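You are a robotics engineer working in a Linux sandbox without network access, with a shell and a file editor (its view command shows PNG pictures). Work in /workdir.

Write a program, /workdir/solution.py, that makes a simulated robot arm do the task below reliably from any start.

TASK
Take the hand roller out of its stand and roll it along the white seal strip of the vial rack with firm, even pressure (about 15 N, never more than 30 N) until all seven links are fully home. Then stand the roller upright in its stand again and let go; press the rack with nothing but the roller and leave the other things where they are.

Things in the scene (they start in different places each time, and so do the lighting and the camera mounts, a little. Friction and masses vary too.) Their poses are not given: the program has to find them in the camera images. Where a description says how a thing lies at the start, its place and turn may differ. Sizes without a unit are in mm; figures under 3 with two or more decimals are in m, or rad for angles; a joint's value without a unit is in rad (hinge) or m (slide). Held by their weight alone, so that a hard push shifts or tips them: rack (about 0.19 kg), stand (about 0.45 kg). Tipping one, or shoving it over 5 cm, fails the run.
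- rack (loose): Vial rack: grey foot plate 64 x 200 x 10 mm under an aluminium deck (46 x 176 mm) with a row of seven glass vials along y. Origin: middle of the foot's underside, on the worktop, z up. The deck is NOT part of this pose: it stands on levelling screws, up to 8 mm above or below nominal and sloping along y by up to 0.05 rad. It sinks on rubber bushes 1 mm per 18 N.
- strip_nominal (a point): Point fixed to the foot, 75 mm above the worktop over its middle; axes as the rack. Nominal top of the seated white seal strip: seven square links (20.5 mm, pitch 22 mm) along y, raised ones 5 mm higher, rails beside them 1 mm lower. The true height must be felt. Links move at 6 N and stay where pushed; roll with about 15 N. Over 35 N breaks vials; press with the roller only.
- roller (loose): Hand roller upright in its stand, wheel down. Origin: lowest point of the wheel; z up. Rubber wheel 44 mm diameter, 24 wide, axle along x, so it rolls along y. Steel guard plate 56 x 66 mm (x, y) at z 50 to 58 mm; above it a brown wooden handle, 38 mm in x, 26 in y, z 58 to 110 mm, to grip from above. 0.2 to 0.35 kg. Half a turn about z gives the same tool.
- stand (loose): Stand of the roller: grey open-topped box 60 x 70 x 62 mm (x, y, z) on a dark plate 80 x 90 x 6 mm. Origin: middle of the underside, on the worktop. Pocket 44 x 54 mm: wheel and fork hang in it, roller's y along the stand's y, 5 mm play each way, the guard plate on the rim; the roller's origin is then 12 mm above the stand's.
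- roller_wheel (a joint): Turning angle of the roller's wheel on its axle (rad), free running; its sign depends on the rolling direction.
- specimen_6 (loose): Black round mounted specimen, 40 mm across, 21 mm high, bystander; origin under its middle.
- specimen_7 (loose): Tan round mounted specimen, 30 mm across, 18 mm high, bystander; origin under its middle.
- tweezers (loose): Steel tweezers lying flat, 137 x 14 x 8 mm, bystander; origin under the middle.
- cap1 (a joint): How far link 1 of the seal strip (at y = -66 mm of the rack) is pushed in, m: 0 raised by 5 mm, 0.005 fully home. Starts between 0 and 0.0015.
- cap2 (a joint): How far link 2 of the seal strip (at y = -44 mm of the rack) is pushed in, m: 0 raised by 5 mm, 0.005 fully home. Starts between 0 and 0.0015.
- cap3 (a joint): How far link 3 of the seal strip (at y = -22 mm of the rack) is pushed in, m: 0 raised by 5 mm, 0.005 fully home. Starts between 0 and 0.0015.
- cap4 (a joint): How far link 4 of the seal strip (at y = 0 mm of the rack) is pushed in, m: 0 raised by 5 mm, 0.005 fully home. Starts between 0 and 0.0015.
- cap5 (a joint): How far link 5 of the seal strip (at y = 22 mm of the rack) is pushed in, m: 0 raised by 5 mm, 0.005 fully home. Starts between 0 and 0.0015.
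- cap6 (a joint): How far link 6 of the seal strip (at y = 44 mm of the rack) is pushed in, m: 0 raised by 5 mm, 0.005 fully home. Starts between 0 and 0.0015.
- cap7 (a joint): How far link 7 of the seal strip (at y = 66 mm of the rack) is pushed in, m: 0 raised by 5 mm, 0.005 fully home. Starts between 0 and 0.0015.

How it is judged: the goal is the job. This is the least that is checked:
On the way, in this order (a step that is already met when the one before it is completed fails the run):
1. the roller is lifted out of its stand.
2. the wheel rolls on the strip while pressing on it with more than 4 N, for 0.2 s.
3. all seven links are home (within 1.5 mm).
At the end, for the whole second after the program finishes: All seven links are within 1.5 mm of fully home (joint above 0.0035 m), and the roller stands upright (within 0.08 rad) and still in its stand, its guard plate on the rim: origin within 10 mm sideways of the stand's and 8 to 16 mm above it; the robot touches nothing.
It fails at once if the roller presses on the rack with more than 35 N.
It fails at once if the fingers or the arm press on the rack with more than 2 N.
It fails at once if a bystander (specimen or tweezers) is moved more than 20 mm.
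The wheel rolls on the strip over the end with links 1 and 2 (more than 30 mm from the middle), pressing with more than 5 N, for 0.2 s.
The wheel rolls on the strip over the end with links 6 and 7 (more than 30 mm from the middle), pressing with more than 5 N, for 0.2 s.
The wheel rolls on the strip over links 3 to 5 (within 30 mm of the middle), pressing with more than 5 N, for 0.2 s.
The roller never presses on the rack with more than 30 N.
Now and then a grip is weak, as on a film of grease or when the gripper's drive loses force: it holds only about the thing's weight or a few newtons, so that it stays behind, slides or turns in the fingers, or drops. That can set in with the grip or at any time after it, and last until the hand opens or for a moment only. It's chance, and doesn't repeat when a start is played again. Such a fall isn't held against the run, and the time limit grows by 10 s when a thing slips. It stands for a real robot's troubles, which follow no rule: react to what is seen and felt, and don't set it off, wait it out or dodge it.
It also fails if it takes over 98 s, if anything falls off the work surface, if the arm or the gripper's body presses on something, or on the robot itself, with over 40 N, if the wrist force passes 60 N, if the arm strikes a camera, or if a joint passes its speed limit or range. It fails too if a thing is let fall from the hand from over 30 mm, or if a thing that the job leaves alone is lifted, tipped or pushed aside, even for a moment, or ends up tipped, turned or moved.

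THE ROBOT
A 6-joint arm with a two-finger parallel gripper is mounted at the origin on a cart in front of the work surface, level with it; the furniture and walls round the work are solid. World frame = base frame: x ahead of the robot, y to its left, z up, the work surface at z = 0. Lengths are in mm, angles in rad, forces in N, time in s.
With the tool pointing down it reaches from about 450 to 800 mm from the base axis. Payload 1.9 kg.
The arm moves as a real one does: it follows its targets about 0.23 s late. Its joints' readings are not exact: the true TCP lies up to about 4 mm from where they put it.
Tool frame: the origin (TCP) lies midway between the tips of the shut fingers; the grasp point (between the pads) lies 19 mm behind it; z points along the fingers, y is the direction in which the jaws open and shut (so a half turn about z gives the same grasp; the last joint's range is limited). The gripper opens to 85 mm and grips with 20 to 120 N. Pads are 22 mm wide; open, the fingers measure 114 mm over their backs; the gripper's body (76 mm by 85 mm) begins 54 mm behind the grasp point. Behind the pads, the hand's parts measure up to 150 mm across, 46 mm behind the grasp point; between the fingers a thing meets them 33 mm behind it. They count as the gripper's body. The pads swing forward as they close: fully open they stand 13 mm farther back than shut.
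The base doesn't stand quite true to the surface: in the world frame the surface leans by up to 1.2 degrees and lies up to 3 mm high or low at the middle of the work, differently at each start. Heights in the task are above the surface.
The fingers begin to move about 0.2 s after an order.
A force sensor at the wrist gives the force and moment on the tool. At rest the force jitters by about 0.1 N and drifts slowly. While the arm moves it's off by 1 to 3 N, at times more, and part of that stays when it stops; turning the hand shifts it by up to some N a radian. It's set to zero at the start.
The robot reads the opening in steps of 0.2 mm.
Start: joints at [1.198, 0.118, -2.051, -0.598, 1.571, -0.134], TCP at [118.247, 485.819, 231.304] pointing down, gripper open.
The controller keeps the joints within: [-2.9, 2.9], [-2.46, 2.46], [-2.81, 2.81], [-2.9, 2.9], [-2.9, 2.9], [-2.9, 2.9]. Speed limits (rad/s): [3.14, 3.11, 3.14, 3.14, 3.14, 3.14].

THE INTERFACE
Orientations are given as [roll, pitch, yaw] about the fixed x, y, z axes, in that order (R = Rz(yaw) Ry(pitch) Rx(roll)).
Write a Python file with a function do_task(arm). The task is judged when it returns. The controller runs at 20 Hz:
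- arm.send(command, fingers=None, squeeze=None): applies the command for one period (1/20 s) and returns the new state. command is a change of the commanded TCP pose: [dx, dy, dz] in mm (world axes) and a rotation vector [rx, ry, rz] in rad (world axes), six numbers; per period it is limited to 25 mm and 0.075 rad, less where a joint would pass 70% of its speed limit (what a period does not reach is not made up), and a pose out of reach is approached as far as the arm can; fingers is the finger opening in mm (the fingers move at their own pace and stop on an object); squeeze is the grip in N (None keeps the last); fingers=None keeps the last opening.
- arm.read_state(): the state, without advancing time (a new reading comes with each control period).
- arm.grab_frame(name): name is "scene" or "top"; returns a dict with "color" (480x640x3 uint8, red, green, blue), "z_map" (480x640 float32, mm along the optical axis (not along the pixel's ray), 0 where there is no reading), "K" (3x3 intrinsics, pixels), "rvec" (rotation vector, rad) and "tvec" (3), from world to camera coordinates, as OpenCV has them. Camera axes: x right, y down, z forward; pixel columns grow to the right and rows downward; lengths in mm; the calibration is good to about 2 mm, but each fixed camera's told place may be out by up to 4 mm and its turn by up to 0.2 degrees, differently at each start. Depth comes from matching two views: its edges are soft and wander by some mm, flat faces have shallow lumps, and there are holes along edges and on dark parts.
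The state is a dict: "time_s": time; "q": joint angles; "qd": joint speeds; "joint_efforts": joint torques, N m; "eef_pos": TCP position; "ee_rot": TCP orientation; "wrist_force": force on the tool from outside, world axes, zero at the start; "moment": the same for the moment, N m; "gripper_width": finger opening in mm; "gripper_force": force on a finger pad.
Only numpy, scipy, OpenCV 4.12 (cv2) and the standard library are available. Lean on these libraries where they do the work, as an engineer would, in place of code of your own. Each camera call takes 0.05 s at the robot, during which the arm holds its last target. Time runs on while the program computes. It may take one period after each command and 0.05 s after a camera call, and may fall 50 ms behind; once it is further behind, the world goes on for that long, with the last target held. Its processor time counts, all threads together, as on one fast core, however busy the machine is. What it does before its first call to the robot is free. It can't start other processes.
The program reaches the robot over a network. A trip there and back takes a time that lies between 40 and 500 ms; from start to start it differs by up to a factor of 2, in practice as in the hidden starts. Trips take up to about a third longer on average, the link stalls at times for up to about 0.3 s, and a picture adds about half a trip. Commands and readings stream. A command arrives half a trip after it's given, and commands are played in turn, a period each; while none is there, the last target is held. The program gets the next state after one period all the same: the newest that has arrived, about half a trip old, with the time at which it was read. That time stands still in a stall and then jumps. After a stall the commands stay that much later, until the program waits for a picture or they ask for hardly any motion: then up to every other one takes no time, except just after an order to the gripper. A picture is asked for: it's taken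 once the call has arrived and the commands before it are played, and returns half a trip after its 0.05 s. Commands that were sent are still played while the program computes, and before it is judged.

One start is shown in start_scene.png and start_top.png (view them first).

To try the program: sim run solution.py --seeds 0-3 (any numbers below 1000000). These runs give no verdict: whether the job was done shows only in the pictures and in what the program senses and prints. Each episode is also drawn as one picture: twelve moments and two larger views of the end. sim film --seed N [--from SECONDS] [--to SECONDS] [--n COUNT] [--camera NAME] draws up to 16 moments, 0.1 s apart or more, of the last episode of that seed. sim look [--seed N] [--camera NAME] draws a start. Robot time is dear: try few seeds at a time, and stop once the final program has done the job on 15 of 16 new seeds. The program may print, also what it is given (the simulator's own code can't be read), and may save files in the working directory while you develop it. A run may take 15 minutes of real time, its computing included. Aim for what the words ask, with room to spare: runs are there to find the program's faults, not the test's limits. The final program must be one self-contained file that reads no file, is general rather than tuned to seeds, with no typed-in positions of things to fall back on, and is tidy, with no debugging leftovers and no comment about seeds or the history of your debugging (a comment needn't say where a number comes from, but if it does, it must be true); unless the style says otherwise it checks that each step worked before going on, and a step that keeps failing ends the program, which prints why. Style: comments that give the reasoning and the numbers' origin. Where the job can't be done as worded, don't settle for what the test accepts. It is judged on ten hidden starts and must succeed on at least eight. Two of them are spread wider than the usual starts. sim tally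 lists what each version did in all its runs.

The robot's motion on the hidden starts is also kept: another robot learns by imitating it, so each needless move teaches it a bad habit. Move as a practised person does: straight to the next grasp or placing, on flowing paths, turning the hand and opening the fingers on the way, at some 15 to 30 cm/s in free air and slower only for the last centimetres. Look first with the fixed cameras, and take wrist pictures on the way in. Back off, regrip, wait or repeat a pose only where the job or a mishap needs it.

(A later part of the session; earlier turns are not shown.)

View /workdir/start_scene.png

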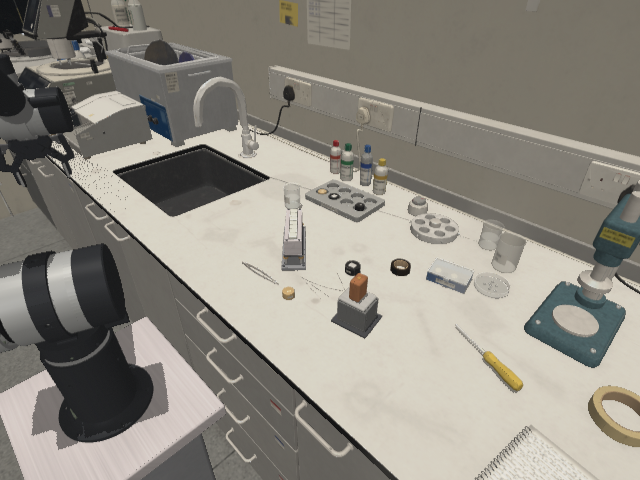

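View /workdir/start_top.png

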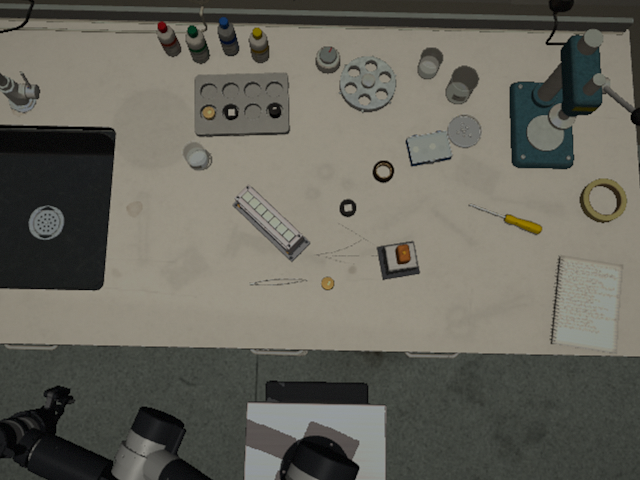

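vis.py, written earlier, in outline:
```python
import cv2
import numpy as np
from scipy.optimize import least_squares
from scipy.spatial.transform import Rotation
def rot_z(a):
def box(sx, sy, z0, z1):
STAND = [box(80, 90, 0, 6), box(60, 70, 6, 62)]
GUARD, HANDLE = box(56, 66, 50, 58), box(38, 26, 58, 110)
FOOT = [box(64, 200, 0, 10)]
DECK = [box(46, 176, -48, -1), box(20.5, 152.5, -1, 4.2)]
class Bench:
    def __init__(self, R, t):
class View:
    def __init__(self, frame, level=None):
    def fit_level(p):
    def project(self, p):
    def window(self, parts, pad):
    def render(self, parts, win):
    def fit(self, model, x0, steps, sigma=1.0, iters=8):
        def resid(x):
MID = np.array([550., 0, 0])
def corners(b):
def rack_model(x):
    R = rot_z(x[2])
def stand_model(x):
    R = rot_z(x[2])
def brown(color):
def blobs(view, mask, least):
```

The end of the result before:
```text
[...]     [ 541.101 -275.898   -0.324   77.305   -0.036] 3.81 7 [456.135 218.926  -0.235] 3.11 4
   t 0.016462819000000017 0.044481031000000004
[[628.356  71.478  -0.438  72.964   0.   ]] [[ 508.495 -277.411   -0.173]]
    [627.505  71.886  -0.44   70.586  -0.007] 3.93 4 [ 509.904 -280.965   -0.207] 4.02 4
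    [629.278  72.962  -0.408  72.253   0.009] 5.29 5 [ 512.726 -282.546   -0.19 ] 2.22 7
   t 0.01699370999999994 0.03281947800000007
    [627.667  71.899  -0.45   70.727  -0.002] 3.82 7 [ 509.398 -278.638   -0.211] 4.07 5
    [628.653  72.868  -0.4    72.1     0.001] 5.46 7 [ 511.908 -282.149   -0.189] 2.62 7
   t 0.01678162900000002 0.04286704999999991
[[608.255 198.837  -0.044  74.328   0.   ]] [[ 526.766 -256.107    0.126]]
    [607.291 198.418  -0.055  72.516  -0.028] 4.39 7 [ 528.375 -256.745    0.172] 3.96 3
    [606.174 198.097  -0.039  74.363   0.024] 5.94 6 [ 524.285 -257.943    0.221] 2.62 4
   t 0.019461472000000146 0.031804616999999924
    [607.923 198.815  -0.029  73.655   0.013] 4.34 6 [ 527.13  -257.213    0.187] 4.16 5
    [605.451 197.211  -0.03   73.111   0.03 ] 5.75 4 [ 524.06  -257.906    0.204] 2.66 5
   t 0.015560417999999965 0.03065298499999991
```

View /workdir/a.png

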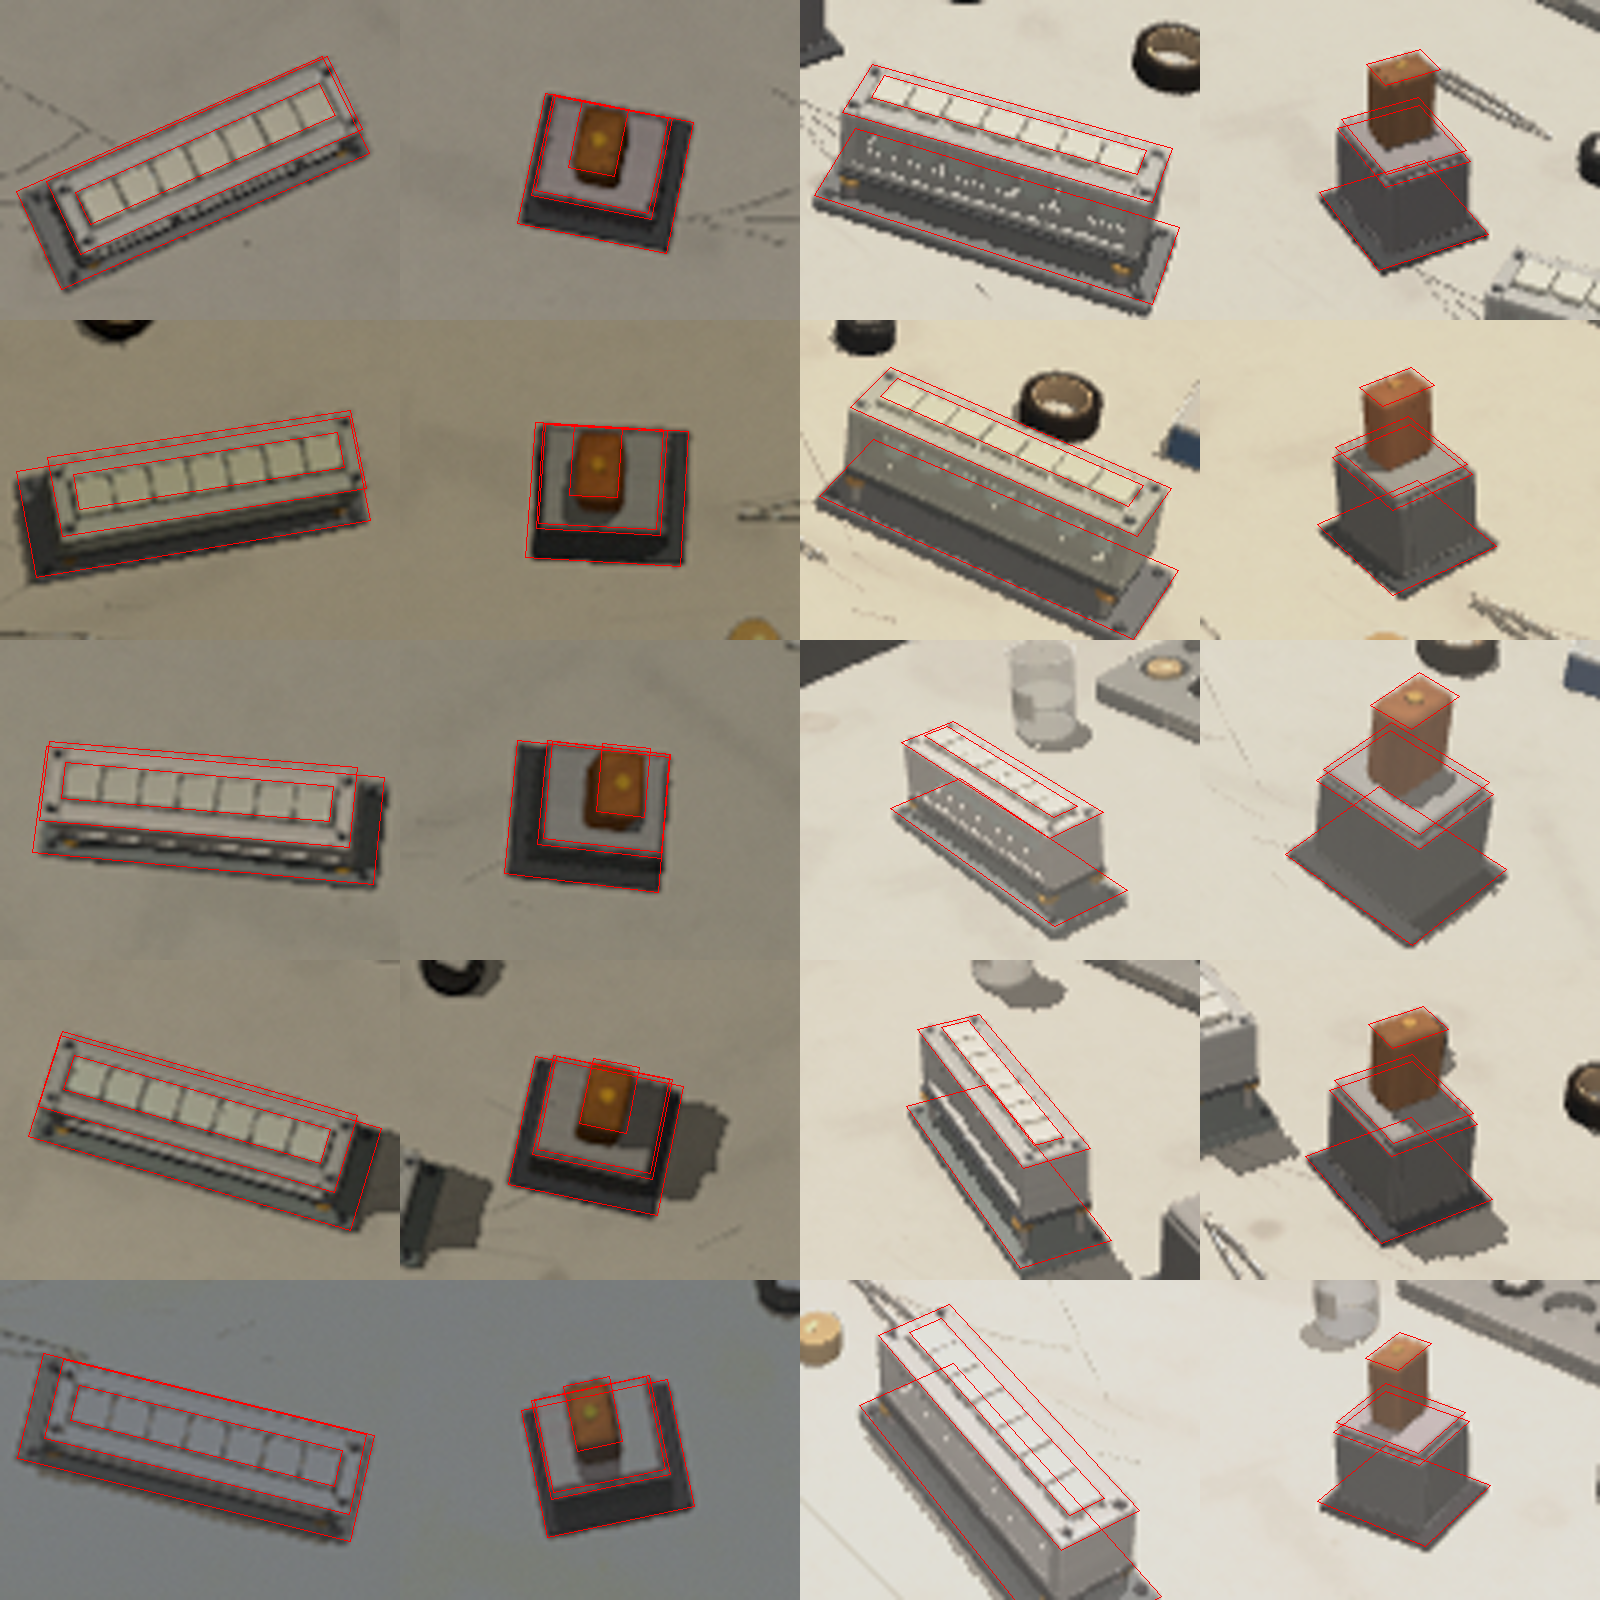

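```bash
cd /workdir; mkdir -p logs; cp vis.py exp1.py; cat >> exp1.py <<'E'

import pickle,time
LOG=[];FR=[]
def do_task(arm):
    try: run(arm)
    finally: pickle.dump((LOG,FR),open('logs/e%d.pkl'%(time.time()*1000),'wb'))
def run(arm):
    T,S=View(arm.grab_frame('top')),View(arm.grab_frame('scene'))
    r,s=coarse(T)
    rk=np.mean([V.fit(rack_model,r[0],[1.5,1.5,.015,1,.01])[0] for V in (T,S)],0)
    st=np.mean([V.fit(stand_model,s[0],[1.5,1.5,.04])[0] for V in (T,S)],0)
    tilt=Rotation.from_matrix([T.level[0],S.level[0]]).mean().as_matrix();org=(T.level[1]+S.level[1])/2
    print(rk,st,org)
    s=arm.read_state()
    C={'p':(s['eef_pos']+[.1,.24,.52]-org)@tilt+MID,'R':tilt.T@Rotation.from_euler('xyz',s['ee_rot']).as_matrix(),'tag':''}
    def step(p,R=None,**k):
        R=C['R'] if R is None else R
        s=arm.send(np.r_[tilt@(p-C['p']),tilt@Rotation.from_matrix(R@C['R'].T).as_rotvec()],**k)
        C['p'],C['R']=np.array(p,float),R
        C['f']=s['wrist_force']@tilt
        LOG.append(dict(s,cmd=C['p'],pos=(s['eef_pos']-org)@tilt+MID,f=C['f'],tag=C['tag']));return s
    down=lambda y:rot_z(y)@np.diag([1,-1,-1.])
    def mv(p,yaw,T,**k):
        p0,R0=C['p'],C['R'];w=Rotation.from_matrix(down(yaw)@R0.T).as_rotvec();n=int(T*20)
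        for i in range(1,n+1):
            u=i/n;u=u**3*(10-15*u+6*u*u);step(p0+(p-p0)*u,Rotation.from_rotvec(w*u).as_matrix()@R0,**k)
    def hold(n,**k):
        for i in range(n):step(C['p'],**k)
    def pic():FR.append((len(LOG),arm.grab_frame('scene'),arm.grab_frame('top'),S.level,T.level,rk,st))
    g=np.array([st[0],st[1],12+67.])
    C['tag']='go';mv(np.array([450,250,210]),.5,2,fingers=55);mv(g+[0,0,70],st[2],2);mv(g,st[2],1);hold(8)
    C['tag']='grip';hold(25,fingers=0,squeeze=80);pic()
    C['tag']='lift';mv(g+[0,0,95],st[2],1);hold(10);pic()
    ax=rot_z(rk[2])[:,1];a=np.array([rk[0],rk[1],rk[3]+67])-66*ax
    C['tag']='carry';mv(np.r_[a[:2],g[2]+95],rk[2],1.6);mv(a+[0,0,14],rk[2],.6);hold(10);pic()
    f0=C['f'][2]
    C['tag']='touch'
    for i in range(300):
        F=C['f'][2]-f0
        if F>14:break
        step(C['p']-[0,0,.25 if F<2 else .075])
    hold(15)
    C['tag']='steptest'
    step(C['p']+[0,0,.5]);hold(14);step(C['p']-[0,0,.5]);hold(14)
    C['tag']='roll'
    for i in range(266):
        F=C['f'][2]-f0
        step(C['p']+ax*.5+[0,0,(F-15)*.005])
    hold(5);pic()
    C['tag']='up';mv(np.r_[C['p'][:2],g[2]+95],rk[2],.8);mv(g+[0,0,95],st[2],1.6);mv(g+[0,0,10],st[2],1.5)
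    C['tag']='seat';f0=C['f'][2]
    for i in range(60):
        if C['f'][2]-f0>4:break
        step(C['p']-[0,0,.3])
    hold(5);C['tag']='open';hold(16,fingers=55);mv(g+[0,0,80],st[2],1);hold(5);pic()
E
sim run exp1.py --seeds 0; ls pics logs
cat > plot.py <<'E'
import numpy as np,pickle,glob,cv2,sys
def plot(L,series,fn='a.png',W=1600,H=200):
    t=np.array([l['time_s'] for l in L]);ims=[]
    for name,Y in series:
        Y=np.array(Y,float).reshape(len(t),-1);im=np.full((H,W,3),255,'u1');lo,hi=np.nanmin(Y),np.nanmax(Y)+1e-6
        X=60+(t-t[0])/(t[-1]-t[0])*(W-70)
        for v in np.linspace(lo,hi,5):
            y=int(H-10-(v-lo)/(hi-lo)*(H-25));cv2.line(im,(60,y),(W,y),(220,)*3);cv2.putText(im,'%.2f'%v,(0,y),0,.4,(0,0,0))
        for s in range(int(t[0])+1,int(t[-1])+1):
            x=int(60+(s-t[0])/(t[-1]-t[0])*(W-70));cv2.line(im,(x,0),(x,H),(235,)*3);cv2.putText(im,str(s),(x,H-1),0,.35,(0,0,0))
        for i in range(1,len(L)):
            if L[i]['tag']!=L[i-1]['tag']:cv2.line(im,(int(X[i]),0),(int(X[i]),H),(150,)*3);cv2.putText(im,L[i]['tag'],(int(X[i]),22),0,.4,(0,0,0))
        for y,c in zip(Y.T,[(0,0,255),(0,160,0),(255,0,0),(0,0,0)]):
            cv2.polylines(im,[np.c_[X,H-10-(y-lo)/(hi-lo)*(H-25)].astype('i4')],False,c,1,cv2.LINE_AA)
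        cv2.putText(im,name,(70,10),0,.45,(0,0,0));ims.append(im)
    cv2.imwrite(fn,np.vstack(ims))
G=lambda L,k:np.array([l[k] for l in L])
E
cat > p3.py <<'E'
from plot import *
L,F=pickle.load(open(sorted(glob.glob('logs/e*'))[-1],'rb'))
plot(L,[('f',G(L,'f')),('m',G(L,'moment')),('grip',np.c_[G(L,'gripper_width'),G(L,'gripper_force')]),('z',np.c_[G(L,'cmd')[:,2],G(L,'pos')[:,2]]),('err',np.clip(G(L,'pos')-G(L,'cmd'),-3,3))])
L=[l for l in L if l['tag'] in('touch','steptest','roll')][30:]
plot(L,[('f',G(L,'f')),('z',np.c_[G(L,'cmd')[:,2],G(L,'pos')[:,2]]),('err',G(L,'pos')[:,2]-G(L,'cmd')[:,2])],'b.png',H=330)
E
python3 p3.py
```

View /workdir/a.png

View /workdir/b.png

```text
seed 0: ran (43.46 s)
  peaks (forces smoothed over 0.04 s; joint_speed as a share of its limit): {'wrist_N': 18.27, 'joint_speed': 0.29}
  printed:
    [ 5.72663997e+02  1.79502056e+02 -8.77335982e-02  6.98762120e+01
     -1.65772509e-02] [ 5.16320116e+02 -2.38247660e+02 -6.81600115e-02] [550.           0.           7.57318897]
seed 0 drawn, picture: /workdir/pics/film_9_0.png
1 run
logs:
e1799217810508.pkl

pics:
film_9_0.png
```

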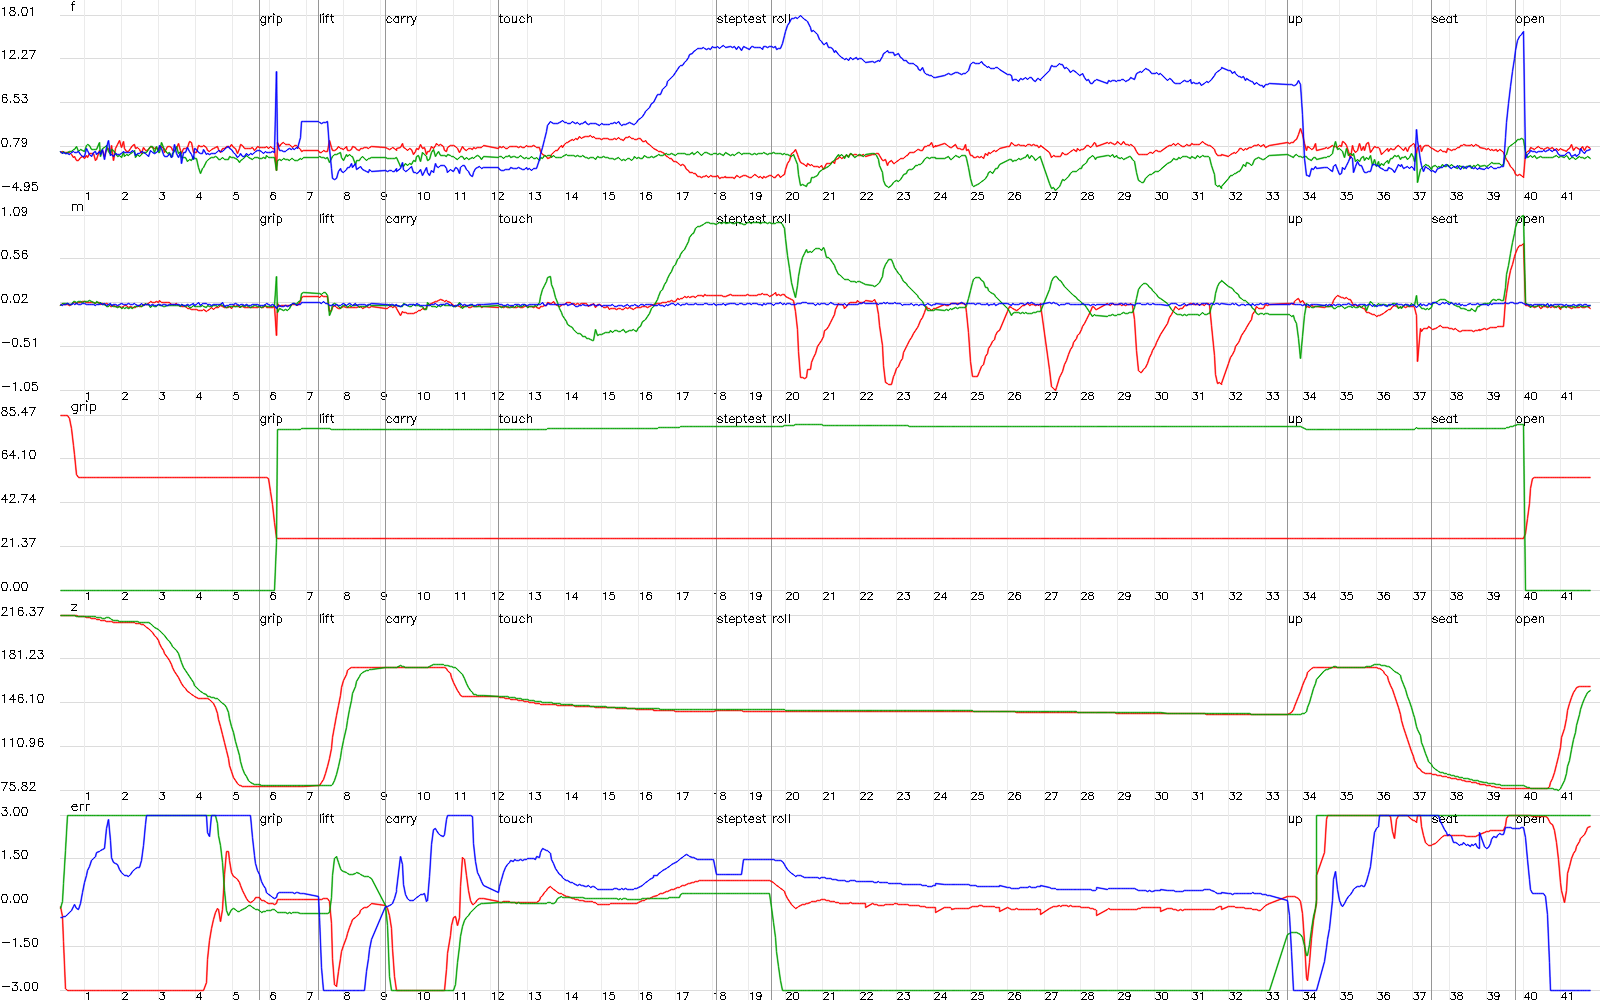

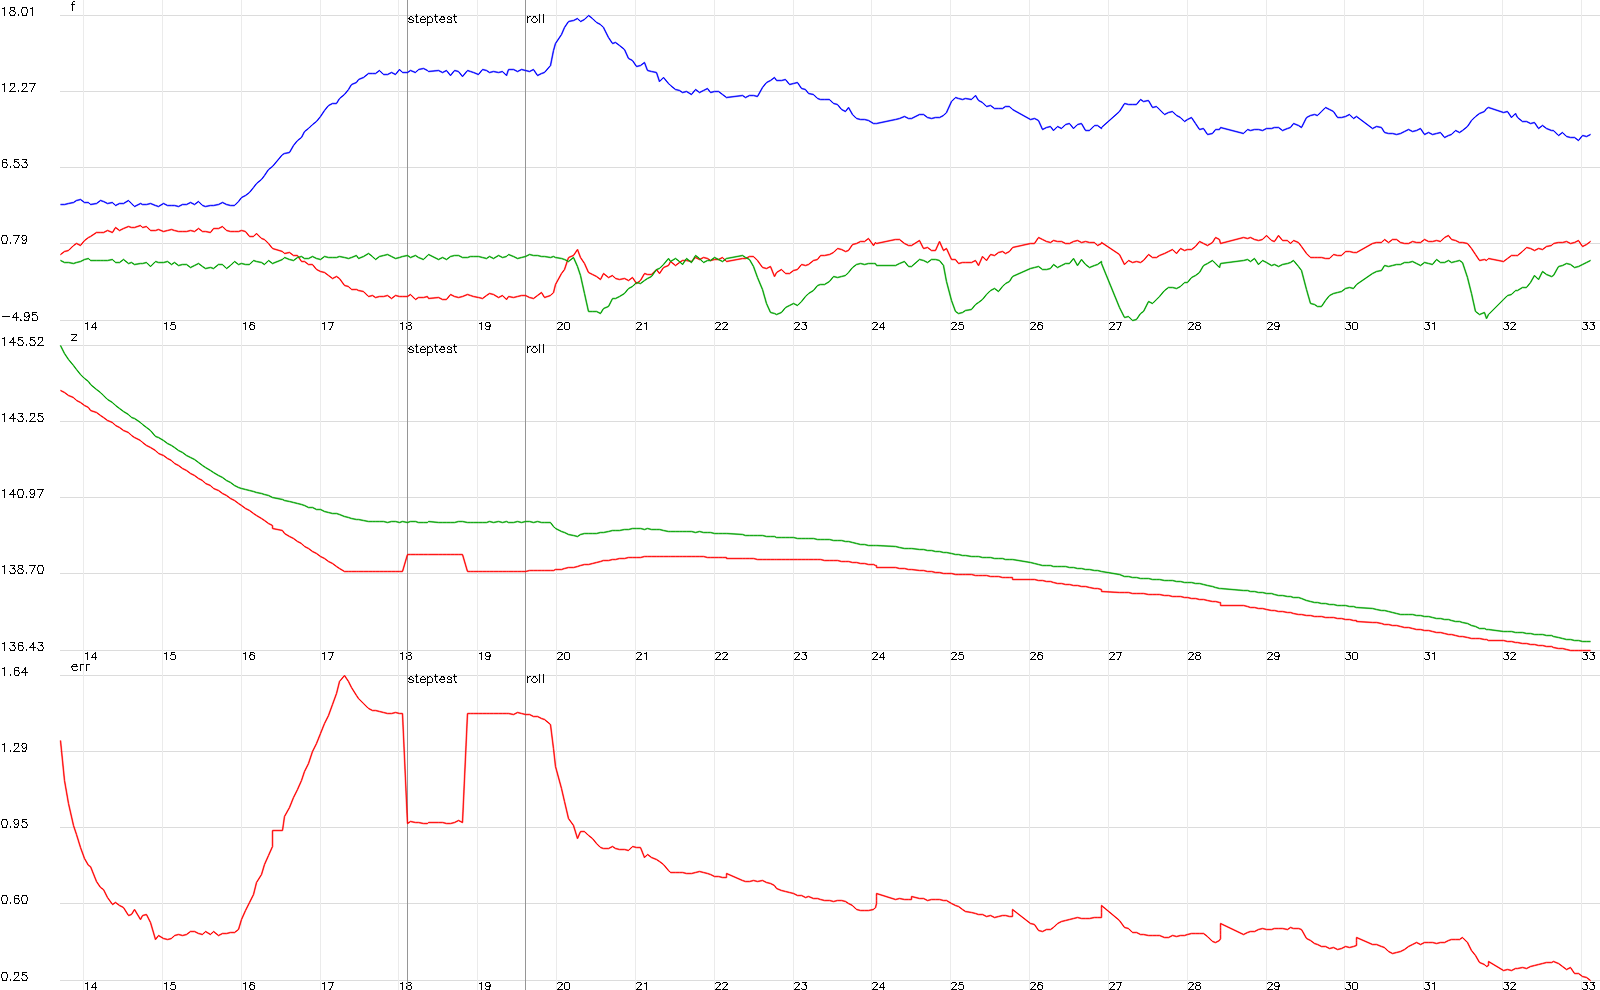

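View /workdir/pics/film_9_0.png

```bash
cd /workdir; cat > p4.py <<'E'
from plot import *
from vis import *
np.set_printoptions(precision=2,suppress=True)
L,F=pickle.load(open(sorted(glob.glob('logs/e*'))[-1],'rb'))
rows=[[],[],[]]
for i,s,t,sl,tl,rk,st in F[:4]:
    p=L[i-1]['pos'];print(p,L[i-1]['cmd'])
    for k,(f,lv) in enumerate(((s,sl),(t,tl))):
        V=View(f,lv);c=V.project(p-[0,0,20])[0].astype(int);w=np.s_[max(c[1]-50,0):,c[0]-50:]
        rows[k].append(cv2.resize(V.color[w][:100,:100,::-1],None,fx=4,fy=4,interpolation=cv2.INTER_CUBIC))
        if k==0:
            d=V.depth[w][:100,:100];h=cv2.applyColorMap(np.clip((d-np.linalg.norm((p-V.eye)@V.R[2])+100),0,255).astype('u1'),cv2.COLORMAP_TURBO);h[d==0]=0
            rows[2].append(cv2.resize(h,None,fx=4,fy=4,interpolation=0))
cv2.imwrite('a.png',np.vstack([np.hstack(r) for r in rows]))
print(L[-1]['pos']-L[-1]['cmd'])
for l in L[112:150:2]:print(round(l['time_s'],2),l['tag'],l['f'],l['moment'],l['gripper_width'],l['gripper_force'])
E
python3 p4.py
```

View /workdir/a.png

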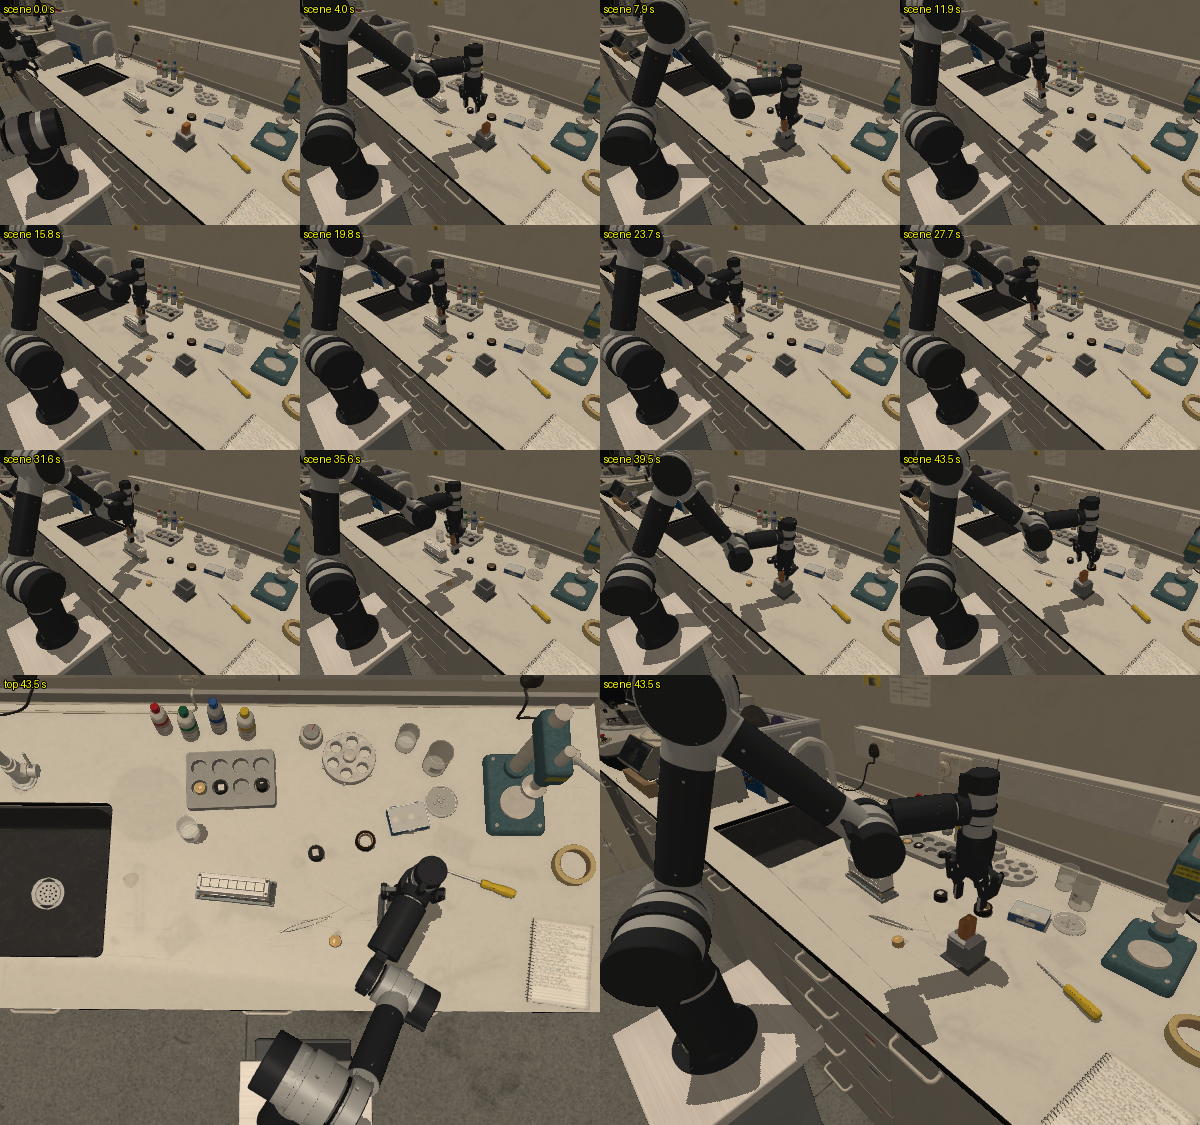

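```text
[ 516.44 -238.61   79.31] [ 516.32 -238.25   79.  ]
[ 516.29 -237.41  172.74] [ 516.32 -238.25  174.  ]
[567.02 113.74 151.46] [566.88 113.76 150.88]
[578.51 242.39 136.67] [578.53 246.24 136.43]
[ 2.6  20.52 -3.24]
5.93 grip [ 0.71 -0.45 -0.08] [-0.04 -0.03  0.  ] 55.056 0.0
6.03 grip [ 0.7  -0.67 -0.09] [-0.04 -0.03 -0.01] 47.952 0.0
6.13 grip [ 0.52 -0.7  -0.09] [-0.03 -0.01 -0.01] 33.078 0.0
6.23 grip [ 1.34 -1.05  1.2 ] [ 0.   -0.1  -0.03] 25.086000000000002 78.41831803321838
6.33 grip [ 1.18 -1.03  0.25] [-0.01 -0.07 -0.02] 25.086000000000002 78.41536402702332
6.42 grip [ 1.04 -1.01  0.14] [-0.02 -0.07 -0.01] 25.086000000000002 78.41588258743286
6.53 grip [ 1.09 -1.07  0.51] [-0.02 -0.06 -0.01] 25.086000000000002 78.41520667076111
6.63 grip [ 0.67 -0.82  0.53] [0.   0.   0.01] 25.086000000000002 78.41484546661377
6.73 grip [ 0.87 -1.01  0.62] [-0.    0.   -0.01] 25.086000000000002 78.41399431228638
6.83 grip [ 0.37 -0.79  1.88] [0.04 0.04 0.  ] 25.086000000000002 78.42164754867554
6.93 grip [ 0.18 -0.72  4.09] [0.09 0.14 0.02] 25.086000000000002 78.8230812549591
7.37 lift [ 0.03 -0.58  3.87] [0.08 0.13 0.02] 25.086000000000002 78.82249474525452
7.47 lift [ 0.2  -0.69  3.86] [0.09 0.14 0.03] 25.086000000000002 78.82264137268066
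7.58 lift [ 0.12 -0.66  4.04] [0.1  0.11 0.  ] 25.086000000000002 78.82255911827087
7.67 lift [ 0.66 -0.88 -2.09] [-0.08 -0.07 -0.01] 25.086000000000002 78.47817778587341
7.78 lift [ 0.22 -0.23 -3.55] [-0.02  0.01 -0.02] 25.086000000000002 78.48904609680176
7.88 lift [ 0.7  -0.12 -2.53] [-0.05 -0.03 -0.01] 25.086000000000002 78.48811626434326
7.97 lift [ 0.47 -0.71 -2.48] [-0.04 -0.03 -0.  ] 25.086000000000002 78.48880648612976
8.08 lift [ 0.71 -0.29 -2.27] [-0.04 -0.02 -0.01] 25.086000000000002 78.48825573921204
```

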